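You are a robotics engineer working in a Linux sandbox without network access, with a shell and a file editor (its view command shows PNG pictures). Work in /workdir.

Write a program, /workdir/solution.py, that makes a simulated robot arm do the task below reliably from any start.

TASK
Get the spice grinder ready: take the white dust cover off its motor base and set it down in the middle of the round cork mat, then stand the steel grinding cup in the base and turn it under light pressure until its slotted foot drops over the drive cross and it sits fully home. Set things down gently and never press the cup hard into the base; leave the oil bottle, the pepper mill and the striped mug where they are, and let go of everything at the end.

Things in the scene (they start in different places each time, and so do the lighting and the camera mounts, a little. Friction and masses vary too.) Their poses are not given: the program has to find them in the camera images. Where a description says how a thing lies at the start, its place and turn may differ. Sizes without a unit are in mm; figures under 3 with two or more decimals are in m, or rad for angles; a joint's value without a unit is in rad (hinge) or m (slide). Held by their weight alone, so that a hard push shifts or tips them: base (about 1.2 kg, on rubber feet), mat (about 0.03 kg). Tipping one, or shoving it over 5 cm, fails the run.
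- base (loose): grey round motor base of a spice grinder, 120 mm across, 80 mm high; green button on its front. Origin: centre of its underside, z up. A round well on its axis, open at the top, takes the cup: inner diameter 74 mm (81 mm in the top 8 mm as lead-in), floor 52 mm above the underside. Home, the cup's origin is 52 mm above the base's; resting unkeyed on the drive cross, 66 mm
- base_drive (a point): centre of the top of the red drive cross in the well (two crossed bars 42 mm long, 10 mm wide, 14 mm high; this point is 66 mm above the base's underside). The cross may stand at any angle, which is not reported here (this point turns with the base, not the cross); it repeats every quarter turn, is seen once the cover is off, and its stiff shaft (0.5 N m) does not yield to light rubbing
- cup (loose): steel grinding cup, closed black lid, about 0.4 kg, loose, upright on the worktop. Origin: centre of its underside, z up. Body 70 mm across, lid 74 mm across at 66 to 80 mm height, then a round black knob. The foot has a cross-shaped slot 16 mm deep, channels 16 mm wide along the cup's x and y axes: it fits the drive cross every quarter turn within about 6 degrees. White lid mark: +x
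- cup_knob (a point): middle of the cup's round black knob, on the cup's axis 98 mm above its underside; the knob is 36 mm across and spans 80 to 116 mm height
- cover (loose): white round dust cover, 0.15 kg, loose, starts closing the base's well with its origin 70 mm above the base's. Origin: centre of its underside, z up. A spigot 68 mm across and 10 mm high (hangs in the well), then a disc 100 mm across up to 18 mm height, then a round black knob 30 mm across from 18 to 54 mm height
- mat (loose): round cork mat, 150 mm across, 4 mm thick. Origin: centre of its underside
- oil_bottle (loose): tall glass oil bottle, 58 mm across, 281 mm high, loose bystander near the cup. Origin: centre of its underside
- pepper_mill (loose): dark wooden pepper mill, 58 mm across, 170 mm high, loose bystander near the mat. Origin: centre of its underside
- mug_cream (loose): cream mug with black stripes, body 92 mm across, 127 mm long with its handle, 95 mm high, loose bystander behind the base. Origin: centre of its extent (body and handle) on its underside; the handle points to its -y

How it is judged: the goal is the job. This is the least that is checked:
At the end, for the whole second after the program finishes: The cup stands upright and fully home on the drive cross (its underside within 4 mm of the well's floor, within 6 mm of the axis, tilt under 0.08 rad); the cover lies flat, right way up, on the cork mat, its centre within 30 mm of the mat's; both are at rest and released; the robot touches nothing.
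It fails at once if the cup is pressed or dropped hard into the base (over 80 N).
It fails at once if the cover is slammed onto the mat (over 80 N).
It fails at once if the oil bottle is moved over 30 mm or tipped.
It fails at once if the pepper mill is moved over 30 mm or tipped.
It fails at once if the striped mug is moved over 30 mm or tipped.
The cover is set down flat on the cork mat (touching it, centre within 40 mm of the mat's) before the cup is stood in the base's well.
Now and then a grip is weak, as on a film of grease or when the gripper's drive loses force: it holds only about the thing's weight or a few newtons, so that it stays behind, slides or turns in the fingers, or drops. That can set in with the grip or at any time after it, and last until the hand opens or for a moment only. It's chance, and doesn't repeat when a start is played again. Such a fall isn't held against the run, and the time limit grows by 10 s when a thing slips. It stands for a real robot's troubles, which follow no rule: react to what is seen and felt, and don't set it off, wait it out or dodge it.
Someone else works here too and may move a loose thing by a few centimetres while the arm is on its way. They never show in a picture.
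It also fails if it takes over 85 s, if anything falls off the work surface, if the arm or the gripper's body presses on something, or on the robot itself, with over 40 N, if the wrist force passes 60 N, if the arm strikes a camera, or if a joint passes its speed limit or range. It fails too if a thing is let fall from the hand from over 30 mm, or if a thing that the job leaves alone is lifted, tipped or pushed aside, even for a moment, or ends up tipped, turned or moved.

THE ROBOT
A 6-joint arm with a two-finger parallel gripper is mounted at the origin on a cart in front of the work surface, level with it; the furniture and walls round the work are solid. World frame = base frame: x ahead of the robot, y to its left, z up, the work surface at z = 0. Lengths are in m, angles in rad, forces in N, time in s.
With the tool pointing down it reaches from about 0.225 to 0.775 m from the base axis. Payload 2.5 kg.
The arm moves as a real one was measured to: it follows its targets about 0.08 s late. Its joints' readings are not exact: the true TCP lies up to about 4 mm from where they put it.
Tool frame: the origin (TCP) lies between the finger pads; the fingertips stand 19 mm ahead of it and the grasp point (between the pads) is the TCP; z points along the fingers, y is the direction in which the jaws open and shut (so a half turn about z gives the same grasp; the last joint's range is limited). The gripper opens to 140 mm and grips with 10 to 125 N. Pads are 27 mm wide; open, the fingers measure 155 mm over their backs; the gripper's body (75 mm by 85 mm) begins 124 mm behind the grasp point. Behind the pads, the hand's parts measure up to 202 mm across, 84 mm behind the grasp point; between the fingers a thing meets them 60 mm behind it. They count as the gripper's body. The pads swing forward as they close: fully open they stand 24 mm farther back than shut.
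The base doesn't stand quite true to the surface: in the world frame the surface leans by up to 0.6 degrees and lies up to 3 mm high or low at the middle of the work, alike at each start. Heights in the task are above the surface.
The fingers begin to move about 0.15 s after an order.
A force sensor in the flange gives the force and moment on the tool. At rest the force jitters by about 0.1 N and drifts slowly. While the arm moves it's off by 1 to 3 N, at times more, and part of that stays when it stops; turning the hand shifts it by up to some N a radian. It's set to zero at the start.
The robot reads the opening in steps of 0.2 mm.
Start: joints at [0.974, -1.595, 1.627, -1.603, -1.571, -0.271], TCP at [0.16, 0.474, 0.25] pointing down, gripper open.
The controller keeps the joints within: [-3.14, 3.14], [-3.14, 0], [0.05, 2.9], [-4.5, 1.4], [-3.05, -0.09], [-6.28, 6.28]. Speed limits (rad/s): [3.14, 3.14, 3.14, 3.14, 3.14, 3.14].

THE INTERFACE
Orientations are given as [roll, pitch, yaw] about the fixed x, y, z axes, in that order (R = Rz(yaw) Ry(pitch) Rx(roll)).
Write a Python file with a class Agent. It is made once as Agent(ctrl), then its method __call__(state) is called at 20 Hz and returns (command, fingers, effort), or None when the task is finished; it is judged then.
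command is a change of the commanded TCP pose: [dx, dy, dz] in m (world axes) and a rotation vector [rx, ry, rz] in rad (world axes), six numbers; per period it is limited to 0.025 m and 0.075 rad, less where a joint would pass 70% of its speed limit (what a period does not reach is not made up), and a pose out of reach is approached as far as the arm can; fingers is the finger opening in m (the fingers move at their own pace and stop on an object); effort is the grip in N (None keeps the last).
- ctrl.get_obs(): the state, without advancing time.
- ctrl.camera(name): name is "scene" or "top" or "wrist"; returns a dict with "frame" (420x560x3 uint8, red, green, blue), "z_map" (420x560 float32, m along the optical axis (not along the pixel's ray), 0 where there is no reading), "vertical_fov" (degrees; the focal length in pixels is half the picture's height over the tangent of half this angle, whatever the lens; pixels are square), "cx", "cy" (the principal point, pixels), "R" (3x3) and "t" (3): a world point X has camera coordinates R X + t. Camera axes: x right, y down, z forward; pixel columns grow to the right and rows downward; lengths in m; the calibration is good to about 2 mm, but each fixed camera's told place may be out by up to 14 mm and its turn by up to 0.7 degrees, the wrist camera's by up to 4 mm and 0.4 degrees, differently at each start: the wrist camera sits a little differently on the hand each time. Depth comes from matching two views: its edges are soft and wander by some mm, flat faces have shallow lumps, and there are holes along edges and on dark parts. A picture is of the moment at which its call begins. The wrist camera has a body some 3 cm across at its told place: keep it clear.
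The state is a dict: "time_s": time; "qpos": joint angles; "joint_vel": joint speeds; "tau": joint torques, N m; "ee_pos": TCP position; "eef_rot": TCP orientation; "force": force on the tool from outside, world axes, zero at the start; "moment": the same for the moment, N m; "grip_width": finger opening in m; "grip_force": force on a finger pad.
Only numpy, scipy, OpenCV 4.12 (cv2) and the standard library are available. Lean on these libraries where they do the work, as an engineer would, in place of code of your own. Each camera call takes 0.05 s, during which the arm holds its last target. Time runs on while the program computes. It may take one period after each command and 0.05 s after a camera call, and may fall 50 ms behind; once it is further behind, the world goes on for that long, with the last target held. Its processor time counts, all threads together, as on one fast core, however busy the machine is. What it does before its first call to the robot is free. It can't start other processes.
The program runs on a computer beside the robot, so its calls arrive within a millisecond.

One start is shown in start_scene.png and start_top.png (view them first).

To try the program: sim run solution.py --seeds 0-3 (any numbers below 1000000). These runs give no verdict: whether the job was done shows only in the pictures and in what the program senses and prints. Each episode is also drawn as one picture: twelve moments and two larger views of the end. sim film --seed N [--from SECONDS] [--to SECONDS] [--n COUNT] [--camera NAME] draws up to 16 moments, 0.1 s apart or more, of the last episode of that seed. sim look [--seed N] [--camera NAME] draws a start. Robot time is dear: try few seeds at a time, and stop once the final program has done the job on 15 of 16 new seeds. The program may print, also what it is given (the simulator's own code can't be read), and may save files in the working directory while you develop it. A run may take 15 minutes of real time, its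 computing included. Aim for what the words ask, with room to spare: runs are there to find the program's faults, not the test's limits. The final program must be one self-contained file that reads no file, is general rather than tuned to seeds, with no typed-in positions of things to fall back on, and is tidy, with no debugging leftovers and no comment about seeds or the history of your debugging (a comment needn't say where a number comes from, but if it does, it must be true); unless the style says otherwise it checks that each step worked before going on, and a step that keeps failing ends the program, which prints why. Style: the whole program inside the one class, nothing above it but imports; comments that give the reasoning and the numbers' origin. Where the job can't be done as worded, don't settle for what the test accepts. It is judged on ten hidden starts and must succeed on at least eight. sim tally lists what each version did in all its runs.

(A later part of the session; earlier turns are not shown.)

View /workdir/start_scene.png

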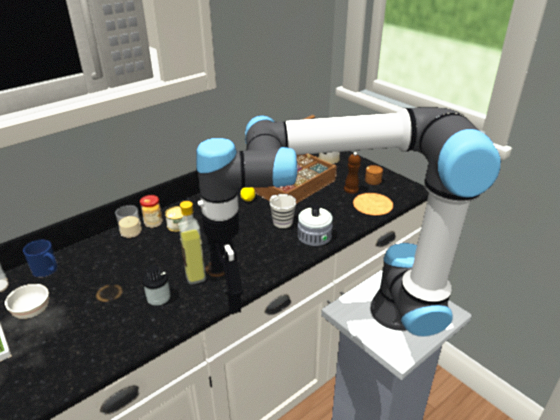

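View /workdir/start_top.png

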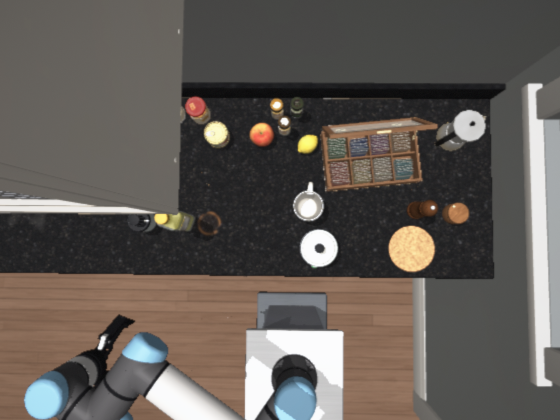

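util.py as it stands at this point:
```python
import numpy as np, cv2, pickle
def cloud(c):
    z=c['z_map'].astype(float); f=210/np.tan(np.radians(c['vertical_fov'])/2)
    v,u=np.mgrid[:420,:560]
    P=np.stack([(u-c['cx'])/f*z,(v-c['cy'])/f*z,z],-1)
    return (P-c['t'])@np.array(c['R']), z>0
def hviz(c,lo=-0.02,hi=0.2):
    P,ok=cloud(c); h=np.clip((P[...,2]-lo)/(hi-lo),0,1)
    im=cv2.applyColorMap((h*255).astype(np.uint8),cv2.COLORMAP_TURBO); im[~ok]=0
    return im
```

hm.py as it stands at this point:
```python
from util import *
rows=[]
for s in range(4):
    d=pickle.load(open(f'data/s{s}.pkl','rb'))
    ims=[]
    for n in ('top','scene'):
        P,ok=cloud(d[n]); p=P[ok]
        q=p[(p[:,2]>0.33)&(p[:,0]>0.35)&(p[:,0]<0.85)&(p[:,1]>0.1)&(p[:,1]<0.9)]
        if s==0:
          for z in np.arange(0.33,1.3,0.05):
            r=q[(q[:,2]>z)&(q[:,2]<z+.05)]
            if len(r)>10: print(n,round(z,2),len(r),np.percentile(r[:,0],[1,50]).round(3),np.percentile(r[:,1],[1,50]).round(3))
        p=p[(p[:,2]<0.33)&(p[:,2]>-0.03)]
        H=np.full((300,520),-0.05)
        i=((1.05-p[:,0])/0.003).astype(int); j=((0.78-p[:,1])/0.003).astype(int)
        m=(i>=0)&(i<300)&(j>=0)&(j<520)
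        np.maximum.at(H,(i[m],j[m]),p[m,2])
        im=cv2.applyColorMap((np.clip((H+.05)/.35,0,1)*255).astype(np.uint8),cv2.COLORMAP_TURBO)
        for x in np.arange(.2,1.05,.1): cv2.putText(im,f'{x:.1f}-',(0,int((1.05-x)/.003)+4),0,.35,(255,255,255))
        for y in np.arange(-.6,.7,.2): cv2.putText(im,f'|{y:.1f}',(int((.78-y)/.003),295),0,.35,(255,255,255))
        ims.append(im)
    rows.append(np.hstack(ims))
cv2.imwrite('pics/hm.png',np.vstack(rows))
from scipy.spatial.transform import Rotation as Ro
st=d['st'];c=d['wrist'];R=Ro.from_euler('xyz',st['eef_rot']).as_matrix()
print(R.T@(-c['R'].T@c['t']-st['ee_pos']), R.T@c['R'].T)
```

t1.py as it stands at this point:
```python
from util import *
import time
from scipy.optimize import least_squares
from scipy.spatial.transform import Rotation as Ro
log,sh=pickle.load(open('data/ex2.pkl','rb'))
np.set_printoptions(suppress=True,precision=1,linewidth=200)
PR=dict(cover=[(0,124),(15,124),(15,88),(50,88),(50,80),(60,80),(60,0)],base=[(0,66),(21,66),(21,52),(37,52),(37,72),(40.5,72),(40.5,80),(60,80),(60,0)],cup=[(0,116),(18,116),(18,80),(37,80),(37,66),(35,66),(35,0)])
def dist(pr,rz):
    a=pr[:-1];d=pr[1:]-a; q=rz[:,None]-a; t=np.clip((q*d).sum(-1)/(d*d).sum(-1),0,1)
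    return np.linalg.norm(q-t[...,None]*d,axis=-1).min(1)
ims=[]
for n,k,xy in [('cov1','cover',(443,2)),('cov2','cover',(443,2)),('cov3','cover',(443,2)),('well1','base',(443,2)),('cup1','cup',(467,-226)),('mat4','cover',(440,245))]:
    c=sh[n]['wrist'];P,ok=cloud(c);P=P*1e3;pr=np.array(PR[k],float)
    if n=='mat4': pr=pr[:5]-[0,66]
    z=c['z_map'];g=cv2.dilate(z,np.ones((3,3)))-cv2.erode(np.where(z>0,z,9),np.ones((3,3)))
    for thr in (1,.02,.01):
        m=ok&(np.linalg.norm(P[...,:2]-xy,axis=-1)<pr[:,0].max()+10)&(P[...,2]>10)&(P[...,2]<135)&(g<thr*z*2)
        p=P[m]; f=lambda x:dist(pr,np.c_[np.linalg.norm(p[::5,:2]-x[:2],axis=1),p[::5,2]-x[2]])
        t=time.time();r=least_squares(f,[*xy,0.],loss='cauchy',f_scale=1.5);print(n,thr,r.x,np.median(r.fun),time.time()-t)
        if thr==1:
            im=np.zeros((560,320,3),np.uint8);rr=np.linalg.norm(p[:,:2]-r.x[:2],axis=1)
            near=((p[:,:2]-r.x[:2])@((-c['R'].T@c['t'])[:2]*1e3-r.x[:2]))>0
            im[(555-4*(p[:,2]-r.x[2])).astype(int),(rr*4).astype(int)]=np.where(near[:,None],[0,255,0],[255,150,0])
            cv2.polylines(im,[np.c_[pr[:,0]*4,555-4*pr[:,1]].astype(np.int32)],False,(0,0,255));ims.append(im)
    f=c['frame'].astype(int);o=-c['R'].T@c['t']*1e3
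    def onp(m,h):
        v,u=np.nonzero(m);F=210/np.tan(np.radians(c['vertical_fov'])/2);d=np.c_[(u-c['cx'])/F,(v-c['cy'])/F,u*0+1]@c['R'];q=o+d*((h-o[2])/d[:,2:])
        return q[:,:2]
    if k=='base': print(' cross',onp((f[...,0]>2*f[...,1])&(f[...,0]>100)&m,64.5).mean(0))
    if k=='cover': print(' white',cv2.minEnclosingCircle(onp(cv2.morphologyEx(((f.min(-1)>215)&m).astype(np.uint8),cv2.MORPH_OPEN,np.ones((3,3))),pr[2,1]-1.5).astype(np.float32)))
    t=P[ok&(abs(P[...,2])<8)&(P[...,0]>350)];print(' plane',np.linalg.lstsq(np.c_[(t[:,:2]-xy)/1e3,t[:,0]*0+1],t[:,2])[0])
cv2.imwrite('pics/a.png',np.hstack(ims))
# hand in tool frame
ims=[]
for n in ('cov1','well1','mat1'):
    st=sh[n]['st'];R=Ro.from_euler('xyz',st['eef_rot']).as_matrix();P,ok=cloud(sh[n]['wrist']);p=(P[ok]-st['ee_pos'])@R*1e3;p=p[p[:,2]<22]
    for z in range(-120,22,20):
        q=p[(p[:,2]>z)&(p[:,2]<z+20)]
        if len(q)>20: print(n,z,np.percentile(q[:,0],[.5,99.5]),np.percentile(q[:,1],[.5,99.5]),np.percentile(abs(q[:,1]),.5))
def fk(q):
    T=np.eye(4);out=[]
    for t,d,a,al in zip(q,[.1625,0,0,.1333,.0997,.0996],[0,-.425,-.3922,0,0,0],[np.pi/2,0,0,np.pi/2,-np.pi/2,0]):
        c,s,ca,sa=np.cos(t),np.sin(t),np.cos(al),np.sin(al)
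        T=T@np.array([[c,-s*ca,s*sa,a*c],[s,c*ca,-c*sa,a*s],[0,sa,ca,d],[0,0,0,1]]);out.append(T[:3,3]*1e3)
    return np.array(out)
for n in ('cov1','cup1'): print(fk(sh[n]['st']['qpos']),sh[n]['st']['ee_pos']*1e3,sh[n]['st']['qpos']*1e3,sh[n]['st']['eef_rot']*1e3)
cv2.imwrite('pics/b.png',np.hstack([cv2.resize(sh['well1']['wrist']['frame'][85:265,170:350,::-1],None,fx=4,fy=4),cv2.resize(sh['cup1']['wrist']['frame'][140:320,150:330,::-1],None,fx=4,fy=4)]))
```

```bash
cd /workdir; cat > solution.py <<'E'
from types import SimpleNamespace

import cv2
import numpy as np
from scipy import ndimage
from scipy.optimize import least_squares
from scipy.spatial import cKDTree
from scipy.spatial.distance import cdist
from scipy.spatial.transform import Rotation


class Agent:
    """Puts the grinder's dust cover on the cork mat, then seats the cup on the drive cross.

    The job is a generator that yields one command per period. The fixed cameras say roughly where things
    are and what is in the way; the wrist camera measures a thing just before it is used and checks each
    result; the force sensor ends every descent and finds the slot.

    Places are in the work frame: the robot's frame, levelled so that the worktop is z = 0. A pose is
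    (x, y, z, yaw) of the TCP, with the tool square to the worktop. The hand frame has its origin at the
    TCP, x towards the wrist camera and z up. Units are m, rad, N and s.
    """

    class Setback(Exception):
        """A step did not work; the message says why."""

    PERIOD = 0.05
    TRIES = 5                # per half of the job; more would not fit in the time allowed
    REACH = (0.30, 0.76)     # inside the arm's 0.225 to 0.775; nearer in, joint 1 would have to race
    SPEED = 0.40             # commands are capped at 0.5 m/s and 1.5 rad/s, and what is cut off is lost
    YAW_SPEED = 1.3
    CARRY_SPEED = 0.25
    OPENING = 0.07           # 17 mm each side of the larger knob, yet slim enough to work by the bottle
    GRIP = 40.0              # the cup was seen to slip round at 0.35 N m with this, short of the shaft's 0.5
    GRIP_DEPTH = 0.011       # TCP below the top of a 36 mm knob: the tips, 19 mm on, stay 6 mm off the lid
    HOVER = 0.045            # TCP above a knob while looking at it: the tips clear it by 26 mm
    TOUCH = 4.0              # the force reading is off by up to 3 N in motion
    BUMP = 22.0              # more than motion and turning shift the reading, well under the 40 N limit
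    MARGIN = 0.04            # wanted round the hand: an unregistered fixed camera can be 30 mm out

    # Heights above the base's underside, from the task: well floor, drive cross, lead-in's ledge, rim.
    FLOOR, CROSS, LEDGE, RIM = 0.052, 0.066, 0.072, 0.080
    MAT_RADIUS = 0.075
    TALLEST = 0.31           # the 281 mm bottle plus camera error; anything higher hangs on the wall

    # The obstacle grid covers the part of the arm's reach that lies ahead of the cart.
    CELL = 0.01
    GRID_CORNER = np.array([0.20, -0.70, 0.0])
    GRID_SHAPE = (62, 141, 72)

    # The hand at OPENING as spheres (x, y, z, radius) in the hand frame, from the task's sizes and the
    # depth pictures: fingers, gripper body and wrist, and last the camera.
    HAND = np.array([(0, side * y, z, r) for side in (-1, 1) for y, z, r in (
        (0.036, -0.004, 0.015), (0.040, 0.028, 0.016), (0.050, 0.060, 0.021), (0.047, 0.090, 0.024),
        (0.028, 0.130, 0.040))]
        + [(0, 0, z, 0.05) for z in (0.17, 0.22, 0.28, 0.34)] + [(0.08, -0.015, 0.205, 0.03)])

    def __init__(self, ctrl):
        self.ctrl = ctrl
        # Outlines (radius, height) in mm from the task; the base's taper was read off the depth pictures.
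        self.cover = self.model("cover", [(0, 54), (15, 54), (15, 18), (49, 18), (50, 10)], above=0.013)
        self.cup = self.model("cup", [(0, 116), (18, 116), (18, 80), (36, 80), (37, 66), (35, 66), (35, 0)],
                              above=0.034)
        self.base = self.model("base", [(0, 66), (21, 66), (21, 52), (7, 52), (37, 52), (37, 72), (40.5, 72),
                                        (40.5, 80), (56.5, 80), (60, 40), (60, 0)], above=0.03)
        self.level, self.origin = np.eye(3), np.zeros(3)     # work frame -> robot frame
        self.fix = {name: (np.eye(3), np.zeros(3)) for name in ("top", "scene", "wrist")}
        self.standing = np.empty((0, 3))                     # obstacle points on the worktop
        self.overhead = np.empty((0, 3))                     # obstacle points of the wall furniture
        self.room = None                                     # grid of distances to the nearest obstacle
        self.edge = None                                     # x of the worktop's front edge
        self.mat = None                                      # middle of the mat's top, as last seen
        self.held = None
        self.fingers = self.OPENING
        self.state = self.pose = self.sent = None
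        self.script = self.job()

    def __call__(self, state):
        self.state = state
        if self.pose is None:
            self.pose = np.r_[state["ee_pos"], state["eef_rot"][2]]
            self.sent = np.array(state["ee_pos"]), Rotation.from_euler("xyz", state["eef_rot"])
        return next(self.script, None)

    # ------------------------------------------------------------------ the job

    def job(self):
        try:
            yield from self.persist(self.survey)
            yield from self.persist(self.calibrate)
            yield from self.persist(self.cover_to_mat)
            yield from self.persist(self.cup_to_base)
            if self.cover_strayed():
                yield from self.persist(self.cover_to_mat)
            self.say("done: the cover is on the mat and the cup is home")
        except self.Setback as why:
            self.say(f"giving up: {why}")

    def say(self, text):
        print(f"{self.state['time_s']:5.1f} s  {text}")

    def persist(self, step):
        """Repeat a step until it works. Each try starts empty-handed and from fresh pictures."""
        for _ in range(self.TRIES):
            try:
                return (yield from step())
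            except self.Setback as why:
                reason = f"{step.__name__}: {why}"
            self.say(reason)
            yield from self.free_hand()
        raise self.Setback(f"{self.TRIES} tries failed, the last in {reason}")

    def survey(self):
        """Level the fixed cameras on the worktop, make them agree on the cover, and map the furniture."""
        yield from self.wait(self.PERIOD)
        places = []
        for name in ("top", "scene"):
            self.fix[name] = np.eye(3), np.zeros(3)
            slope, height = self.worktop(self.look(name).points)
            self.fix[name] = self.lean(slope).T, np.array([0, 0, -height])
            places.append(self.measure(self.cover, self.look(name)).foot)
        self.cover.place = np.mean(places, axis=0)
        for name, place in zip(("top", "scene"), places):
            self.fix[name][1][:2] += (self.cover.place - place)[:2]
        views = [self.look("top"), self.look("scene")]
        points = np.vstack([view.points for view in views])
        self.edge = np.percentile(points[abs(points[:, 2]) < 0.005, 0], 0.5)
        # The arm starts short of the edge, so whatever is high up beyond it now is furniture.
        self.overhead = points[(points[:, 2] > self.TALLEST) & (points[:, 0] > self.edge + self.MARGIN)]
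        for view in views:
            self.remember(view)
        self.mat = self.find_mat(views)

    def calibrate(self):
        """Look at the cover twice, a quarter turn apart, to separate the camera's errors from the scene.

        The cup has only 2 mm of play in the well and the lead-in is a flat ledge that guides nothing, while
        the camera may be 4 mm and 0.4 degrees out. Its errors turn with the hand; the truth stays put.
        """
        self.fix["wrist"] = np.eye(3), np.zeros(3)
        yield from self.visit(self.cover, self.cover.place)
        rows, readings = [], []
        for second in (False, True):
            if second:
                turned = self.pose + np.outer((-1, 1), (0, 0, 0, np.pi / 2))
                yield from self.travel(self.choose(turned[:, None]))
            view = self.look("wrist")
            foot = self.cover.place = self.measure(self.cover, view).foot
            slope, height = self.worktop(view.points)
            rows.append(np.c_[np.eye(2), self.spin(self.pose[3])[:2, :2]])
            readings.append(np.c_[foot[:2], slope])
        truth, error = np.split(np.linalg.solve(np.vstack(rows), np.vstack(readings)), 2)
        if np.linalg.norm(error[:, 0]) > 0.011:              # more than the mount's tolerances add up to
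            raise self.Setback("the cover moved between the two looks")
        untilt, pivot = self.lean(error[:, 1]).T, self.to_hand(foot)
        self.fix["wrist"] = untilt, pivot - untilt @ pivot - np.r_[error[:, 0], 0]
        self.base.place = np.r_[truth[:, 0], 0]
        self.level = self.lean(truth[:, 1])
        self.origin = np.r_[truth[:, 0], height + slope @ foot[:2]] - self.level @ self.base.place
        self.pose[:3] = (self.sent[0] - self.origin) @ self.level
        yield from self.wait(0.25)
        # The fixed cameras already agree with each other, so one shift registers both to the wrist camera.
        seen = self.find(self.cover, self.look("scene"))
        if seen:
            shift = np.r_[truth[:, 0] - seen.foot[:2], 0]
            for shifted in (self.fix["top"][1], self.fix["scene"][1], self.standing, self.overhead):
                shifted += shift

    def cover_to_mat(self):
        seen = yield from self.seek(self.cover)
        if not self.on_mat(seen):
            yield from self.grasp(self.cover, seen)
            yield from self.lift(seen)
            # The held cover hides what is under it, so stop 80 mm short and 70 mm up to look at the mat.
            yield from self.carry(self.mat, short=0.08, height=0.07, final_height=0.0)
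            self.mat = self.find_mat(self.look(name) for name in ("wrist", "scene", "top"))
            self.map_obstacles(("wrist",))
            yield from self.travel(self.pose_for(self.mat + (0, 0, 0.012), self.in_hand().offset))
            self.mat = self.find_mat(self.look(name) for name in ("wrist", "scene", "top"))
            yield from self.set_down(self.mat)
            view = self.look("wrist")
            seen = self.measure(self.cover, view)
            self.mat = self.find_mat([view])
            if not self.on_mat(seen):
                raise self.Setback("the cover is not flat in the middle of the mat")
        self.say(f"cover on the mat, {1000 * self.apart(seen.foot, self.mat):.0f} mm from its middle")

    def on_mat(self, seen):
        """Is the cover flat and within half of the 30 mm allowed from the mat's middle?"""
        return self.apart(seen.foot, self.mat) < 0.015 and seen.tilt < 0.06

    def cover_strayed(self):
        """Does a fixed camera see that someone has moved the cover or the mat since they were put together?"""
        for name in ("top", "scene"):
            view = self.look(name)
            seen, mat = self.find(self.cover, view), self.cork_disc(view)
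            if seen and mat is not None:
                self.mat = mat
                return self.apart(seen.foot, mat) > 0.022    # on_mat's 15 mm plus these cameras' noise
        return False

    def cup_to_base(self):
        seen = yield from self.seek(self.cup)
        height = self.height_in_well(seen)
        if height > self.FLOOR + 0.003:
            yield from self.grasp(self.cup, seen)
            if height < self.CROSS + 0.003:                  # a slip has left it standing on the cross
                yield from self.move(self.pose + (0, 0, 0.003, 0), 0.02)
            else:
                yield from self.lift(seen)
                yield from self.bring_over_well()
            yield from self.seat()
            yield from self.release()
            height = self.height_in_well(self.measure(self.cup, self.look("wrist")))
            if height > self.FLOOR + 0.003:
                raise self.Setback("the cup is not home")
        self.say(f"cup home, its foot measured {1000 * (height - self.FLOOR):+.1f} mm from the well's floor")

    def height_in_well(self, seen):
        """Height of the cup's foot above the base's underside; infinite unless it is upright in the well."""
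        if seen.foot[2] > self.FLOOR / 2 and seen.tilt < 0.06:
            base = self.find_base(seen.foot, cup=seen)
            if base and self.apart(base.foot, seen.foot) < 0.006:
                return seen.foot[2] - base.foot[2]
        return np.inf

    def bring_over_well(self):
        """Carry the cup to 10 mm above the rim. Cup and well are measured by one camera from one pose."""
        for _ in range(3):
            # From 105 mm short the whole well is in view, and a cup that slips out misses the base.
            yield from self.carry(self.base.place, short=0.105, height=self.RIM + 0.015, final_height=self.FLOOR)
            base, grip = self.find_base(self.base.place), self.in_hand()
            if base is None:
                raise self.Setback("cannot see the base")
            if grip.tilt > 0.04:                             # at 0.04 the foot is 4 mm from under the knob
                raise self.Setback("the cup has swung in the fingers")
            moved = self.apart(base.foot, self.base.place)
            self.base.place = base.foot
            if moved > 0.015:                                # partly out of view, and the way is unchecked
                continue
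            yield from self.move(self.pose_for(base.foot + (0, 0, self.RIM + 0.010), grip.offset), 0.2)
            # Only an arc of the rim shows now: too little to aim by, enough to tell if the base was moved.
            base = self.find_base(self.base.place)
            if base and self.apart(base.foot, self.base.place) < 0.006:
                return
        raise self.Setback("the base is not where it was measured")

    def seat(self):
        """Lower the cup into the well. The height at which it stops tells what it stands on."""
        offset = self.in_hand().offset
        tare = yield from self.weigh()
        aim = self.pose[:2].copy()
        # Six tries 2.7 mm round the aim, each with 2 mm of play, cover a miss of up to 4 mm.
        nudges = [0.0027 * self.spin(angle)[:2, 0] for angle in np.radians([0, 180, 60, 240, 120, 300])]
        way = -1.0 if self.pose[3] > 0 else 1.0              # towards the middle of the last joint's range
        last_yaw = self.pose[3] + way * np.radians(110)      # the slot comes round every 90 degrees
        for _ in range(12):
            home = self.base.place[2] + self.FLOOR - offset[2]
            yield from self.touch_down(home - 0.004, tare)
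            offset = self.in_hand().offset                   # the fingers may have slid on the knob
            height = self.pose[2] + offset[2] - self.base.place[2]
            if height < self.FLOOR + 0.003:
                return
            if height < (self.CROSS + self.LEDGE) / 2:
                yield from self.turn_to_slot(way, last_yaw, offset, tare)
            elif height < (self.LEDGE + self.RIM) / 2 and nudges:
                yield from self.move(self.pose + (0, 0, 0.002, 0), 0.02, settle=0)
                yield from self.move(np.r_[aim + nudges.pop(0), self.pose[2:]], 0.02, settle=0.1)
            else:
                break
        raise self.Setback("the cup will not go down into the well")

    def turn_to_slot(self, way, last_yaw, offset, tare):
        """Turn the cup on its own axis, bearing on the cross with 6 N, until the slot lets it sink."""
        turn = way * 0.35 * self.PERIOD                      # the slot's 12 degrees take 0.6 s to pass
        heights = []
        while way * (last_yaw - self.pose[3]) > 0:
            load = self.wrench() - tare
            if -way * load[5] > 0.12:                        # rubbing measured 0.02 N m: this is the slot's wall
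                yield from self.move(self.pose - (0, 0, 0, way * np.radians(6)), 0.02, settle=0.1)
                return
            heights.append(self.pose[2])
            if max(heights[-8:]) - self.pose[2] > 0.0004:    # only unsupported does it sink 1 mm/s
                return
            shift = (self.spin(self.pose[3]) - self.spin(self.pose[3] + turn)) @ offset
            # The contact measured some 30 N/mm; 0.012 mm/N takes a third off the error each period.
            shift += np.r_[self.give(load), 1.2e-5 * (load[2] - 6.0)]
            yield from self.command(self.pose + np.r_[shift, turn])
        raise self.Setback("no slot in over a quarter turn; the cup may be turning in the fingers")

    # ------------------------------------------------------------------ handling

    def seek(self, thing):
        """Bring the open hand over a thing and return it as the wrist camera sees it from there."""
        for place in self.leads(thing):
            for _ in range(3):
                if self.apart(place, self.pose) > 0.01 or not self.can_descend(thing, place):
                    yield from self.visit(thing, place)
                seen = self.find(thing, self.look("wrist"))
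                if seen is None:
                    break
                place = thing.place = seen.knob - (0, 0, thing.height - self.GRIP_DEPTH)
                if self.apart(place, self.pose) < 0.015 and self.can_descend(thing, place):
                    return seen
        raise self.Setback(f"cannot find the {thing.name} standing where the hand can take it")

    def leads(self, thing):
        """Places where a thing may be, the most trusted first."""
        for name in ("wrist", "top", "scene"):
            view = self.look(name)
            seen = self.find(thing, view)
            if seen:
                yield seen.foot
        if thing.place is not None:
            yield thing.place
        else:
            # Never seen: the cup starts near the bottle, the one thing tall enough to hide it from the side.
            near = self.standing[np.linalg.norm(self.standing[:, :2], axis=1) < self.REACH[1]]
            bottle = near[near[:, 2].argmax()]
            behind = (bottle - view.eye)[:2]
            yield np.r_[bottle[:2] + 0.13 * behind / np.linalg.norm(behind), 0]

    def stations(self, thing, place, yaws):
        """For each yaw, the poses in which the hand looks at a thing and grips it."""
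        return np.array([[(*place[:2], place[2] + thing.height + dz, yaw) for dz in (self.HOVER, -self.GRIP_DEPTH)]
                         for yaw in yaws])

    def visit(self, thing, place):
        """Go over a thing, with the hand turned so that it has room to go on down to the knob."""
        self.map_obstacles(("top", "scene", "wrist"), ignore=(place, thing.radius))
        yield from self.travel(self.choose(self.stations(thing, place, self.yaws())))

    def can_descend(self, thing, place):
        self.map_obstacles(("wrist",), ignore=(place, thing.radius))
        return self.clearance(self.stations(thing, place, self.pose[3:])).min() > 0.006

    def grasp(self, thing, seen):
        """Go down round the knob, check that it is still there, and close."""
        grip = np.r_[seen.knob, self.pose[3]]
        yield from self.follow([self.pose, grip + (0, 0, 0.04, 0), grip], 0.09)
        seen = self.measure(thing, self.look("wrist"))
        if self.apart(seen.knob, grip) > 0.008:
            raise self.Setback(f"the {thing.name} moved as the hand came down")
        if self.apart(seen.knob, grip) > 0.0015:
            yield from self.move(np.r_[seen.knob[:2], grip[2:]], 0.05)
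        self.fingers = 0.0
        yield from self.wait(0.6)                            # 0.15 s of delay, 0.2 s of travel, and some spare
        if abs(self.state["grip_width"] - thing.knob_width) > 0.007:
            raise self.Setback(f"the fingers did not close on the {thing.name}'s knob")
        self.held = thing

    def lift(self, seen):
        """Raise the held thing 15 mm clear of the worktop or the base, and check that it came along."""
        support = self.RIM if seen.foot[2] > self.FLOOR / 2 else 0.0
        yield from self.move(self.pose + (0, 0, max(support - seen.foot[2], 0) + 0.015, 0), 0.08)
        if self.to_hand(self.in_hand().knob)[2] < -0.005:
            raise self.Setback(f"the {self.held.name} slides in the fingers")

    def carry(self, place, short, height, final_height):
        """Carry the held thing to `short` of a place, with the camera's side of the hand facing it."""
        hang = self.held.height - self.GRIP_DEPTH
        self.map_obstacles(("top", "scene", "wrist"))
        options = [[(*(place + self.spin(yaw) @ (-short, 0, hang + height)), yaw),
                    (*(place + (0, 0, hang + final_height)), yaw)] for yaw in self.yaws()]
        yield from self.travel(self.choose(np.array(options)))

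    def in_hand(self):
        """The held thing as the wrist camera sees it, with its foot in the hand frame as `offset`."""
        seeds = self.pose[:3] - np.outer(self.held.height + np.arange(-0.018, 0.022, 0.004), (0, 0, 1))
        seen = self.measure(self.held, self.look("wrist"), seeds)
        seen.offset = self.to_hand(seen.foot)
        return seen

    def pose_for(self, place, offset):
        """The pose, at the present yaw, that puts the held thing's foot at a place."""
        return np.r_[place - self.spin(self.pose[3]) @ offset, self.pose[3]]

    def set_down(self, place):
        """Stand the held thing on a place, going the last 4 mm by touch, and let go."""
        grip = self.in_hand()
        down = self.pose_for(place, grip.offset)
        yield from self.move(down + (0, 0, 0.004 + self.held.radius * np.sin(grip.tilt), 0), 0.08, settle=0.15)
        tare = yield from self.weigh()
        yield from self.touch_down(down[2] - 0.008, tare)
        yield from self.release()

    def release(self):
        """Open, and rise straight up until the fingertips are clear of the knob."""
        self.held, self.fingers = None, self.OPENING
        yield from self.wait(0.5)
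        yield from self.move(self.pose + (0, 0, self.GRIP_DEPTH + self.HOVER, 0), 0.15)

    def free_hand(self):
        """After a setback, put down whatever is held and get the open hand to where it can look."""
        if self.held:
            try:
                return (yield from self.park())
            except self.Setback as why:
                if self.held:                                # opening the hand now might drop it
                    raise
                self.say(str(why))
        self.fingers = self.OPENING
        yield from self.wait(0.6)                            # also lets a fallen thing come to rest
        points = self.look("wrist").points
        below = points[(self.apart(points, self.pose) < 0.05) & (points[:, 2] < self.pose[2] + 0.03), 2]
        rise = below.max(initial=0) + self.HOVER - self.pose[2]
        if rise > 0:
            yield from self.move(self.pose + (0, 0, rise, 0), 0.15)

    def park(self):
        """Put the held thing down for a new grip: in the well if it is over it, else on free worktop."""
        grip = self.in_hand()
        if self.apart(grip.foot, self.base.place) < 0.006 and grip.tilt < 0.06:
            yield from self.move(self.pose + (0, 0, 0.002, 0), 0.02)
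            tare = yield from self.weigh()
            yield from self.touch_down(self.CROSS - grip.offset[2], tare)
            return (yield from self.release())
        self.map_obstacles(("top", "scene", "wrist"))
        steps = np.linspace(-0.16, 0.16, 17)
        spots = [[self.pose_for(np.r_[grip.foot[:2] + (dx, dy), 0.015], grip.offset)] for dx in steps for dy in steps]
        yield from self.travel(self.choose(np.array(spots)))
        yield from self.set_down(np.r_[self.in_hand().foot[:2], 0])

    # ------------------------------------------------------------------ motion and touch

    def command(self, pose):
        """Spend one period moving the target to a pose, then check that a held thing is still held."""
        self.pose = np.array(pose, float)
        position = self.level @ self.pose[:3] + self.origin
        attitude = Rotation.from_matrix(self.level) * Rotation.from_euler("xz", (np.pi, self.pose[3]))
        change = np.r_[position - self.sent[0], (attitude * self.sent[1].inv()).as_rotvec()]
        self.sent = position, attitude
        yield change, self.fingers, self.GRIP
        if self.held and self.state["grip_width"] < self.held.knob_width / 2:
            lost, self.held = self.held, None
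            lost.place = np.r_[self.pose[:2], max(self.pose[2] - lost.height, 0)]
            raise self.Setback(f"the {lost.name} slipped out of the fingers")

    def wait(self, seconds):
        for _ in range(round(seconds / self.PERIOD)):
            yield from self.command(self.pose)

    def move(self, pose, speed, settle=0.25):
        yield from self.follow([self.pose, pose], speed, settle)

    def follow(self, path, speed, settle=0.25):
        """Run along poses with soft ramps, backing off at a bump. Settling takes three of the arm's lags."""
        path = np.array(path)
        legs = np.linalg.norm(np.diff(path, axis=0) / (speed, speed, speed, self.YAW_SPEED), axis=1)
        times = np.r_[0, np.cumsum(legs)]
        cruise = int(times[-1] / self.PERIOD) + 1
        progress = np.cumsum(np.convolve(np.ones(cruise), np.hanning(min(cruise, 9) + 4)[1:-1]))
        poses = np.column_stack([np.interp(progress * times[-1] / progress[-1], times, axis) for axis in path.T])
        before = self.wrench()[:3]
        for i, pose in enumerate(poses):
            yield from self.command(pose)
            if np.linalg.norm(self.wrench()[:3] - before) > self.BUMP:
                for back in poses[:i][::-1][:8]:
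                    yield from self.command(back)
                raise self.Setback("the hand bumped into something")
        yield from self.wait(settle)

    def wrench(self):
        return np.r_[self.state["force"], self.state["moment"]]

    def weigh(self):
        """The sensor's reading with the load hanging free, to be taken as zero."""
        readings = []
        for _ in range(4):
            yield from self.command(self.pose)
            readings.append(self.wrench())
        return np.mean(readings, axis=0)

    def give(self, load):
        """The sideways step that eases a push of over 1.5 N on the held thing's foot.

        The push is read from the moment at the flange, 225 mm behind the TCP: it drifts far less than the force.
        """
        push = np.array([-load[4], load[3]]) / (0.225 + self.held.height - self.GRIP_DEPTH)
        return np.clip(3e-5 * (push - np.clip(push, -1.5, 1.5)), -0.0002, 0.0002)

    def touch_down(self, lowest, tare):
        """Sink until the held thing bears on something or the TCP is at `lowest`.

        At 8 mm/s the arm runs on some 0.4 mm after a touch is felt, which is taken back at once.
        """
        while self.pose[2] > lowest:
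            load = self.wrench() - tare
            if load[2] > self.TOUCH:
                yield from self.command(self.pose + (0, 0, 0.0004, 0))
                break
            yield from self.command(self.pose + np.r_[self.give(load), -0.008 * self.PERIOD, 0])
        yield from self.wait(0.1)

    # ------------------------------------------------------------------ keeping clear of things

    def remember(self, view):
        """Add what a view shows standing on the worktop, and forget old points that it sees through."""
        points = view.points[(view.points[:, 2] > 0.025) & (view.points[:, 2] < self.TALLEST)]
        local = (self.standing - view.eye) @ view.axes
        pixels = local[:, 1::-1] / np.maximum(local[:, 2:], 1e-3) * view.focal + view.centre
        nearest = ndimage.map_coordinates(cv2.erode(view.depth, np.ones((3, 3))), pixels.T, order=0)
        points = np.vstack([points, self.standing[(nearest == 0) | (nearest < local[:, 2] + 0.04)]])
        points = points[self.thin(points, self.CELL / 2)]
        centres, radii = self.spheres(self.pose)
        self.standing = points[(cdist(points, centres) - radii).min(axis=1) > 0.015]

    def map_obstacles(self, cameras, ignore=None):
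        """Refresh the distance grid, leaving out the thing being handled: `ignore` is (place, radius)."""
        for name in cameras:
            self.remember(self.look(name))
        if self.held:
            self.standing = self.standing[self.apart(self.standing, self.pose) > self.held.radius + 0.015]
        points = self.standing
        if ignore:
            points = points[self.apart(points, ignore[0]) > ignore[1] + 0.022]
        solid = np.zeros(self.GRID_SHAPE, bool)
        # Cameras see only skins: standing things reach down to the worktop, wall furniture back to the wall.
        solid[:, :, ::-1] |= np.logical_or.accumulate(self.cells(points)[:, :, ::-1], axis=2)
        solid |= np.logical_or.accumulate(self.cells(self.overhead, least=3), axis=0)
        self.room = ndimage.distance_transform_edt(~solid) * self.CELL

    def cells(self, points, least=1):
        """Which cells of the grid hold at least so many of the points."""
        index = np.rint((points - self.GRID_CORNER) / self.CELL).astype(int)
        counts = np.zeros(self.GRID_SHAPE, int)
        np.add.at(counts, tuple(index[((index >= 0) & (index < self.GRID_SHAPE)).all(axis=1)].T), 1)
        return counts >= least

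    def spheres(self, poses):
        """Centres (..., n, 3) and radii (n) of spheres round the hand, its load and the wrist, for poses."""
        parts = np.vstack([self.HAND, self.held.spheres]) if self.held else self.HAND
        x, y, z, yaw = np.moveaxis(poses[..., None], -2, 0)
        tcp = x + 1j * y                                     # as complex numbers, a turn is a product
        # The arm's joint readings fit a UR5e: the wrist's housings lie 100 mm back along the arm, up to
        # 133 mm to its right, and 324 mm above the TCP. The rest of the arm stays over and short of things.
        heading = np.angle(tcp) - np.arcsin(0.133 / np.maximum(abs(tcp), 0.2))
        wrist = np.array([-0.1 + 0.01j, -0.1 - 0.07j, -0.1 - 0.14j, -0.17 - 0.13j])
        plan = np.concatenate([tcp + (parts[:, 0] + 1j * parts[:, 1]) * np.exp(1j * yaw),
                               tcp + wrist * np.exp(1j * heading)], axis=-1)
        heights = z + np.r_[parts[:, 2], np.full(len(wrist), 0.324)]
        return np.stack([plan.real, plan.imag, heights], axis=-1), np.r_[parts[:, 3], np.full(len(wrist), 0.055)]

    def clearance(self, poses):
        """Each sphere's distance from the nearest obstacle, for poses."""
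        centres, radii = self.spheres(poses)
        index = np.moveaxis((centres - self.GRID_CORNER) / self.CELL, -1, 0)
        return ndimage.map_coordinates(self.room, index, order=1, mode="nearest") - radii

    def hazards(self, poses):
        """Penalties (..., n) for poses: near an obstacle, out of reach, or with a load near the edge."""
        clear = self.clearance(poses)
        radius = np.linalg.norm(poses[..., :2], axis=-1, keepdims=True)
        terms = [np.maximum(self.MARGIN - clear, 0) + 5 * np.maximum(self.MARGIN / 2 - clear, 0),
                 10 * (radius - np.clip(radius, *self.REACH))]
        if self.held:                                        # should it slip, it must land on the worktop
            terms.append(2 * np.maximum(self.edge + self.held.radius + self.MARGIN - poses[..., :1], 0))
        return np.concatenate(terms, axis=-1)

    def yaws(self):
        """Yaws to choose from. Joint 6 is joint 1 (within 1.3) less the yaw, so 4.5 keeps it inside 6.28."""
        yaws = self.pose[3] + np.radians(np.arange(-270, 271, 10))
        return yaws[abs(yaws) < 4.5]

    def choose(self, options):
        """Of options (n, poses, 4), the first pose of the safest; among safe ones, of the soonest reached."""
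        seconds = np.linalg.norm((options[:, 0] - self.pose) / (*[self.CARRY_SPEED] * 3, self.YAW_SPEED), axis=1)
        # A second of travel weighs as much as one sphere 10 mm inside the margin.
        return options[np.argmin((self.hazards(options) ** 2).sum(axis=(1, 2)) + 0.01 ** 2 * seconds), 0]

    def travel(self, goal):
        yield from self.follow(self.plan(goal), self.CARRY_SPEED if self.held else self.SPEED)

    def plan(self, goal):
        """A clear path to a goal: the straight line bent by four sine waves, best of a random lot, refined."""
        length = np.linalg.norm((goal - self.pose) * (1, 1, 1, 0.1))
        share = np.linspace(0, 1, 8 + int(length / 0.025))
        line = self.pose + np.outer(share, goal - self.pose)
        waves = np.sin(np.pi * np.outer(share, (1, 2, 3, 4))) / (1, 2, 4, 8)
        # A load travels 15 mm above the worktop where it can, so that it lands upright should it slip.
        # The empty hand stays up, since the thing it is going to is left out of the obstacle grid.
        low = min(self.held.height - self.GRIP_DEPTH + 0.015, goal[2], self.pose[2]) if self.held else goal[2]
        floor = np.minimum(low, self.pose[2] + 3 * share * abs(goal[2] - self.pose[2]))

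        def bend(weights):
            path = line + waves @ weights.reshape(*weights.shape[:-1], 4, 4) * (0.1, 0.1, 0.05, 0.6)
            path[..., 2] = np.maximum(path[..., 2], floor)
            return path

        def costs(weights):
            path = bend(weights)
            terms = (self.hazards(path), np.diff(path, axis=-2) * (1, 1, 1, 0.25),
                     2 * np.diff(path, 2, axis=-2) * (1, 1, 1, 0.25), 0.15 * (path[..., 2] - floor))
            return np.concatenate([term.reshape(*weights.shape[:-1], -1) for term in terms], axis=-1)

        path = line
        for count in (150, 600):
            if length > 0.03:
                trials = np.random.default_rng(count).normal(size=(count, 16)) * np.linspace(0, 1.5, count)[:, None]
                best = trials[(costs(trials) ** 2).sum(axis=1).argmin()]
                path = bend(least_squares(costs, best + 0.01, max_nfev=14, ftol=0.003).x)
            clear = self.clearance(path).min(axis=1)
            if clear.min() > min(0.012, clear[0] - 0.004, clear[-1] - 0.004):
                return path
        raise self.Setback("found no clear way to go")

    # ------------------------------------------------------------------ seeing

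    def look(self, name):
        """Take a picture, with the arm at rest, and return its points in the work frame with their colours."""
        shot = self.ctrl.camera(name)
        depth = shot["z_map"]
        focal = depth.shape[0] / 2 / np.tan(np.radians(shot["vertical_fov"]) / 2)
        turn, shift = self.fix[name]
        if name == "wrist":                                  # its correction is fixed in the hand frame
            hand = self.spin(self.pose[3])
            turn = hand @ turn @ hand.T
            shift = self.pose[:3] - turn @ self.pose[:3] + hand @ shift
        told = np.transpose(shot["R"])
        axes = turn @ self.level.T @ told
        eye = turn @ self.level.T @ (-told @ shot["t"] - self.origin) + shift
        # Soft edges leave points hanging between near and far; they show as steep steps in depth.
        square = np.ones((3, 3))
        step = cv2.dilate(depth, square) - cv2.erode(np.where(depth > 0, depth, np.float32(99)), square)
        good = (depth > 0) & (step < 0.008 + 0.015 * depth) & (cv2.blur(np.float32(depth > 0), (3, 3)) > 0.6)
        if name == "wrist":                                  # every second pixel is still only 1.5 mm on
            good[1::2] = good[:, 1::2] = False
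        rows, cols = np.nonzero(good)
        rays = np.c_[(cols - shot["cx"]) / focal, (rows - shot["cy"]) / focal, np.ones(len(rows))]
        points = rays * depth[good][:, None] @ axes.T + eye
        keep = ((points[:, 0] > self.GRID_CORNER[0]) & (points[:, 2] > -0.04)
                & (np.hypot(points[:, 0], points[:, 1]) < self.REACH[1] + 0.15))
        if name == "wrist":                                  # leave out the fingers and their linkage
            x, y, z = self.to_hand(points).T
            outside_pads = (z > -0.021) & (abs(y) > self.state["grip_width"] / 2 - 0.003)
            keep &= ~((abs(x) < 0.024) & (abs(y) < 0.085) & (outside_pads | (z > 0.03)))
        hsv = cv2.cvtColor(shot["frame"], cv2.COLOR_RGB2HSV)[rows[keep], cols[keep]].astype(int)
        return SimpleNamespace(name=name, points=points[keep], hsv=hsv, depth=depth, eye=eye, axes=axes,
                               focal=focal, centre=(shot["cy"], shot["cx"]))

    def model(self, name, outline_mm, above):
        """Describe a round thing. Only what is higher than `above` is matched: the rest may be in the well."""
        outline = np.array(outline_mm) / 1000
        radius, height = outline.max(axis=0)
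        curve = np.linspace(outline[:-1], outline[1:], 400).reshape(-1, 2)
        table = cKDTree(curve).query(np.moveaxis(np.mgrid[0:0.1:0.0005, 0:0.16:0.0005], 0, -1))[0]
        # For carrying: rings of spheres round the foot and under the knob, which is 36 mm high on both.
        spheres = [(*self.spin(angle) @ (radius - 0.012, 0, z - height + self.GRIP_DEPTH), 0.014)
                   for angle in np.radians(np.arange(0, 360, 45)) for z in {0.012, max(height - 0.046, 0.012)}]
        return SimpleNamespace(name=name, radius=radius, height=height, knob_width=2 * outline[1, 0],
                               above=above, table=table, spheres=np.array(spheres), place=None)

    @staticmethod
    def miss(thing, local):
        """Distances of points, given from a thing's foot, from its surface; its table has 0.5 mm steps."""
        index = np.array([np.hypot(local[..., 0], local[..., 1]), local[..., 2]]) / 0.0005
        return ndimage.map_coordinates(thing.table, index, order=1, mode="nearest")

    def find(self, thing, view, seeds=None):
        """Match a thing's outline to a view, starting from the best of `seeds` for its foot. None if unseen."""
        high = view.points[:, 2] > 0.012
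        points, (_, saturation, value) = view.points[high], view.hsv[high].T
        neutral = (saturation - 70) * value < 8 * 255        # grey under tinted light, with 8 levels of noise
        few = self.thin(points, 0.005)
        if seeds is None:                                    # any dark grey point may be the top of the knob
            seeds = points[neutral & (value < 130)] - (0, 0, thing.height)
            seeds = seeds[(seeds[:, 2] > -0.015) & (seeds[:, 2] < self.RIM + 0.015)
                          & (np.hypot(seeds[:, 0], seeds[:, 1]) < self.REACH[1])]
            seeds = seeds[self.thin(seeds, 0.007)]

        def around(local):
            return (np.hypot(local[:, 0], local[:, 1]) < thing.radius + 0.018) & (local[:, 2] > thing.above)

        if not len(seeds) or not len(few):
            return None
        # Points on the outline vote for a seed, other points in and round the thing against it.
        seed, point = np.nonzero(cdist(seeds[:, :2], points[few, :2]) < thing.radius + 0.018)
        local = points[few[point]] - seeds[seed]
        votes = around(local) * np.where((self.miss(thing, local) < 0.005) & neutral[few[point]], 1, -1)
        start = seeds[np.bincount(seed, votes, len(seeds)).argmax()]
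        near = points[around(points - start)]
        if len(near) < 60:
            return None
        near = near[::len(near) // 1500 + 1]
        pivot = np.array([0, 0, np.median(near[:, 2]) - start[2]])

        def axes(fit):
            return Rotation.from_rotvec((*fit[3:], 0)).as_matrix()

        def localise(fit, world):
            return (world - start - pivot - fit[:3]) @ axes(fit) + pivot

        noise = 0.0012 if view.name == "wrist" else 0.0025   # scatter of the depth points about the outline
        fit = least_squares(lambda fit: self.miss(thing, localise(fit, near)) / noise, np.zeros(5), loss="soft_l1",
                            x_scale=(0.003, 0.003, 0.003, 0.06, 0.06), ftol=1e-4, max_nfev=25).x
        local = localise(fit, points[few])
        agree = ((self.miss(thing, local) < 2.5 * noise) & neutral[few])[around(local)]
        if agree.sum() < 40 or agree.mean() < 0.65:
            return None
        # A tilt under 0.03 is within what lumps in the depth can feign, and would only add noise to the foot.
        tilt = np.linalg.norm(fit[3:])
        axis = axes(fit)[:, 2] if tilt > 0.03 and view.name == "wrist" else np.array([0, 0, 1])
        foot = start + pivot + fit[:3] - pivot[2] * axis
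        return SimpleNamespace(foot=foot, knob=foot + (thing.height - self.GRIP_DEPTH) * axis, tilt=tilt)

    def measure(self, thing, view, seeds=None):
        """Find a thing that has to be in view."""
        seen = self.find(thing, view, seeds)
        if seen is None:
            raise self.Setback(f"the {view.name} camera cannot see the {thing.name}")
        return seen

    def find_base(self, near, cup=None):
        """Find the open base within 70 mm of a place by the wrist camera, past a cup in the hand or the well."""
        view = self.look("wrist")
        keep = view.points[:, 2] < self.RIM + 0.007
        if cup:
            keep &= self.apart(view.points, cup.foot) > self.cup.radius + 0.002
        view.points, view.hsv = view.points[keep], view.hsv[keep]
        steps = np.linspace(-0.07, 0.07, 21)
        return self.find(self.base, view, np.array([(near[0] + dx, near[1] + dy, 0) for dx in steps for dy in steps]))

    def find_mat(self, views):
        """The middle of the mat's top, from the first of the views that shows it."""
        for view in views:
            place = self.cork_disc(view)
            if place is not None:
                return place
        raise self.Setback("cannot see the mat")

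    def cork_disc(self, view):
        """Place a mat-sized disc to cover the most cork and the least bare worktop. None if it fits badly."""
        flat = (abs(view.points[:, 2] - 0.002) < 0.01) & (view.points[:, 0] > self.edge)
        points, (hue, saturation, value) = view.points[flat], view.hsv[flat].T
        cork = (hue > 6) & (hue < 28) & (saturation > 70) & (value > 55)     # tan, in light or in shadow
        if cork.sum() < 200:
            return None
        cell = 0.002
        corner = points[:, :2].min(axis=0) - self.MAT_RADIUS
        index = np.rint((points[:, :2] - corner) / cell).astype(int)
        span = round(self.MAT_RADIUS / cell)
        votes = np.zeros(index.max(axis=0) + span, np.float32)
        votes[tuple(index.T)] = np.where(cork, 1, -1)
        disc = np.float32(np.hypot(*np.mgrid[-span:span + 1, -span:span + 1]) * cell <= self.MAT_RADIUS)
        score = cv2.filter2D(votes, -1, disc, borderType=cv2.BORDER_CONSTANT)
        centre = corner + cell * np.array(np.unravel_index(score.argmax(), score.shape))
        inside = self.apart(points, centre) < self.MAT_RADIUS
        mat = points[inside & cork]
        # Crumbs and stains are tan too: ask for 40 of the mat's 177 square cm, and for little else on it.
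        if len(self.thin(mat * (1, 1, 0), 0.01)) < 40 or len(mat) < 0.8 * inside.sum():
            return None
        return np.r_[centre, np.median(mat[:, 2])]

    @staticmethod
    def worktop(points):
        """The plane z = slope . (x, y) + height through the worktop, fitted in ever narrower bands."""
        points = points[::5]
        terms, plane = np.c_[points[:, :2], np.ones(len(points))], np.zeros(3)
        for band in (0.04, 0.015, 0.008, 0.004, 0.0025):
            on = abs(terms @ plane - points[:, 2]) < band
            plane = np.linalg.lstsq(terms[on], points[on, 2], rcond=None)[0]
        return plane[:2], plane[2]

    # ------------------------------------------------------------------ geometry

    def to_hand(self, points):
        return (points - self.pose[:3]) @ self.spin(self.pose[3])

    @staticmethod
    def spin(yaw):
        return Rotation.from_rotvec((0, 0, yaw)).as_matrix()

    @staticmethod
    def lean(slope):
        """The small turn that lays a level plane on one of this slope."""
        return Rotation.from_rotvec((slope[1], -slope[0], 0)).as_matrix()

    @staticmethod
    def apart(a, b):
        """Distance as seen from above."""
        return np.linalg.norm(a[..., :2] - b[:2], axis=-1)

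    @staticmethod
    def thin(points, size):
        """Indices of one point in each cube of a size."""
        return np.unique(np.floor(points / size).astype(np.int64) @ (1 << 40, 1 << 20, 1), return_index=True)[1]
E
cat > t2.py <<'E'
from util import *
import time,sys,re
src=open('solution.py').read().replace("        if agree.sum() < 40","        print('    fit',thing.name,view.name,len(seeds),(start+fit[:3]).round(4),fit[3:].round(3),agree.sum(),agree.mean().round(2))\n        if agree.sum() < 40")
exec(src)
np.set_printoptions(suppress=True,precision=4,linewidth=200)
class C:
    def __init__(s,d): s.d=d
    def camera(s,n): return s.d[n]
ims=[]
for s in range(4):
    d=pickle.load(open(f'data/s{s}.pkl','rb'));a=Agent(C(d));a.script=a.survey();a(d['st']);t=time.process_time();a(d['st']);print(s,'survey',time.process_time()-t,a.cover.place,a.mat,a.edge)
    for n in('top','scene','wrist'):
        t=time.process_time();v=a.look(n);t1=time.process_time();r=a.find(a.cup,v);t2=time.process_time();print(n,r and r.foot,a.cork_disc(v),round(t1-t,3),round(t2-t1,3))
        if r: cup=r.foot
    t=time.process_time();a.map_obstacles(('top','scene'),(cup,.037));print('map',time.process_time()-t)
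    so=a.room==0; H=so[:,:,:33].sum(2); O=so[:,:,33:]; lowc=np.where(O.any(2),O.argmax(2)+33,0); print('ceil',np.unique(lowc[:,70:],return_counts=True))
    im=np.hstack([cv2.resize(cv2.applyColorMap((x[::-1,::-1]).astype(np.uint8),cv2.COLORMAP_TURBO),None,fx=5,fy=5,interpolation=0) for x in (H*8,lowc*3)])
    def draw(p,col):
        for q in p:
            c=np.array([(0.705-q[1])*500,(0.815-q[0])*500]);cv2.circle(im,c.astype(int),2,col,-1);cv2.line(im,c.astype(int),(c-12*np.array([np.sin(q[3]),np.cos(q[3])])).astype(int),col)
    a.pose=np.r_[a.mat[:2],.1,np.sign(a.mat[1])*1.57]
    t=time.process_time();g=a.choose(a.stations(a.cup,cup,a.yaws()));p=a.plan(g);print('plan',time.process_time()-t,g,a.clearance(p).min(),a.clearance(a.stations(a.cup,cup,g[3:])).min(),p[::4,2]);draw(p,(255,255,255))
    a.pose=g-[0,0,.04,0];a.held=a.cup
    def tr(g):
        t=time.process_time();p=a.plan(g);print('carry',time.process_time()-t,g,a.clearance(p).min(),p[::3,2]);draw(p,(0,255,255));yield
    a.travel=tr; m=a.map_obstacles; a.map_obstacles=lambda c:m(())
    list(a.carry(a.cover.place*[1,1,0],.105,.095,.052))
    ims.append(im)
cv2.imwrite('pics/a.png',np.vstack(ims))
E
OPENBLAS_NUM_THREADS=1 python3 t2.py
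```

View /workdir/pics/a.png

```text
    fit cover top 960 [0.5457 0.0319 0.0696] [ 0.007 -0.011] 456 0.99
    fit cover scene 553 [0.5242 0.0274 0.0689] [0.016 0.038] 273 0.96
0 survey 1.1290114260000002 [0.535  0.0296 0.0692] [ 0.4075 -0.3003  0.004 ] 0.3229740490428414
    fit cup top 528 [0.4313 0.4051 0.0004] [0.003 0.012] 195 0.98
top [0.4313 0.4051 0.0004] [ 0.4075 -0.3003  0.004 ] 0.036 0.245
    fit cup scene 70 [0.4268 0.4036 0.0014] [-0.008 -0.013] 333 1.0
scene [0.4268 0.4036 0.0014] [ 0.408  -0.3032  0.0028] 0.034 0.044
wrist None None 0.016 0.001
map 0.18227153900000026
ceil (array([ 0, 60, 61, 62, 63, 64, 65, 70]), array([2872, 1505,   13,    4,    4,    1,    1,    2]))
plan 0.04171948400000014 [ 0.4268  0.4036  0.1624 -1.57  ] 0.034090758572180135 0.05283851699049969 [0.1    0.1214 0.1428 0.1624 0.1624 0.1624 0.1624 0.1624 0.1624]
carry 0.055516680999999846 [ 0.5874  0.1206  0.2    -2.0936] 0.02251159575989374 [0.1224 0.1258 0.1308 0.1376 0.1483 0.1649 0.1856]
    fit cover top 1347 [0.54   0.0529 0.0697] [ 0.032 -0.002] 445 0.99
    fit cover scene 420 [0.5547 0.0454 0.0685] [-0.05   0.004] 265 0.96
1 survey 1.335054446 [0.5474 0.0492 0.0691] [ 0.4758 -0.2217  0.0037] 0.32681034606988313
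    fit cup top 526 [0.5469 0.0493 0.0083] [ 0.026 -0.003] 343 0.62
top None [ 0.4758 -0.2217  0.0037] 0.053 0.252
    fit cup scene 80 [0.5283 0.0621 0.0049] [-0.043 -0.028] 371 0.64
scene None [ 0.4778 -0.2256  0.0042] 0.035 0.052
    fit cup wrist 28 [0.3628 0.4319 0.0297] [0.692 0.065] 32 0.09
wrist None None 0.014 0.046
map 0.16065779499999966
ceil (array([ 0, 60, 61, 62, 63, 70]), array([2926,  886,  585,    1,    3,    1]))
plan 0.03338560999999984 [ 0.4268  0.4036  0.1624 -0.6973] 0.04136944132310576 0.026134355923277 [0.1    0.1234 0.1468 0.1624 0.1624 0.1624 0.1624 0.1624 0.1624]
carry 0.07884342199999939 [ 0.5292 -0.0543  0.2     1.3971] 0.008525577666209488 [0.1224 0.1259 0.1297 0.1338 0.1391 0.1476 0.1606 0.1757 0.1892 0.2   ]
    fit cover top 1162 [0.4566 0.0084 0.071 ] [0.031 0.026] 454 0.97
    fit cover scene 385 [0.4405 0.0248 0.0703] [ 0.015 -0.008] 269 0.97
2 survey 1.1113922660000002 [0.4485 0.0166 0.0706] [0.4472 0.2543 0.0037] 0.3274627278989933
    fit cup top 467 [ 0.4656 -0.2107  0.0004] [-0.042  0.039] 210 0.96
top [ 0.4656 -0.2107  0.0004] [0.4472 0.2543 0.0037] 0.036 0.223
    fit cup scene 112 [0.43   0.0331 0.0071] [-0.012 -0.112] 412 0.7
scene [0.43   0.0331 0.0071] [0.4445 0.2502 0.0028] 0.038 0.056
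wrist None [0.4465 0.2379 0.0051] 0.016 0.001
map 0.17723427700000016
ceil (array([ 0, 60, 61, 63, 70]), array([2929, 1372,   98,    1,    2]))
plan 0.026567631000000702 [0.43   0.0331 0.1681 2.6172] 0.06786906093122375 0.022448502047938683 [0.1    0.1481 0.1681 0.1681 0.1681]
carry 0.05801477499999841 [ 0.516  -0.0639  0.2     2.2681] 0.009097270749299674 [0.1281 0.1884 0.2306 0.2456 0.2178]
    fit cover top 1030 [0.4412 0.0442 0.0713] [ 0.016 -0.   ] 451 0.98
    fit cover scene 526 [0.4512 0.0534 0.0704] [0.045 0.001] 269 0.95
3 survey 0.9587330989999998 [0.4462 0.0488 0.0709] [0.4114 0.2945 0.0032] 0.331359363060919
    fit cup top 398 [ 0.4408 -0.3128 -0.0002] [ 0.006 -0.008] 227 0.97
top [ 0.4408 -0.3128 -0.0002] [0.4114 0.2945 0.0032] 0.035 0.199
    fit cup scene 89 [ 0.4408 -0.3093  0.0012] [-0.039  0.057] 211 0.91
scene [ 0.4408 -0.3093  0.0012] [0.4084 0.3017 0.0041] 0.041 0.045
wrist None [0.4064 0.2974 0.0053] 0.015 0.001
map 0.17645432800000016
ceil (array([ 0, 60, 61, 62, 70]), array([2866,  495, 1028,   11,    2]))
plan 0.06350577600000129 [ 0.4408 -0.3093  0.1622  2.0936] 0.032360544468890876 0.040294148064207405 [0.1    0.1301 0.1529 0.1622 0.1622 0.165  0.1717 0.1705]
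carry 0.06670408899999991 [ 0.4986 -0.0422  0.2     2.0936] 0.019595171300529925 [0.1222 0.12   0.12   0.158  0.1852 0.2004 0.2   ]
```

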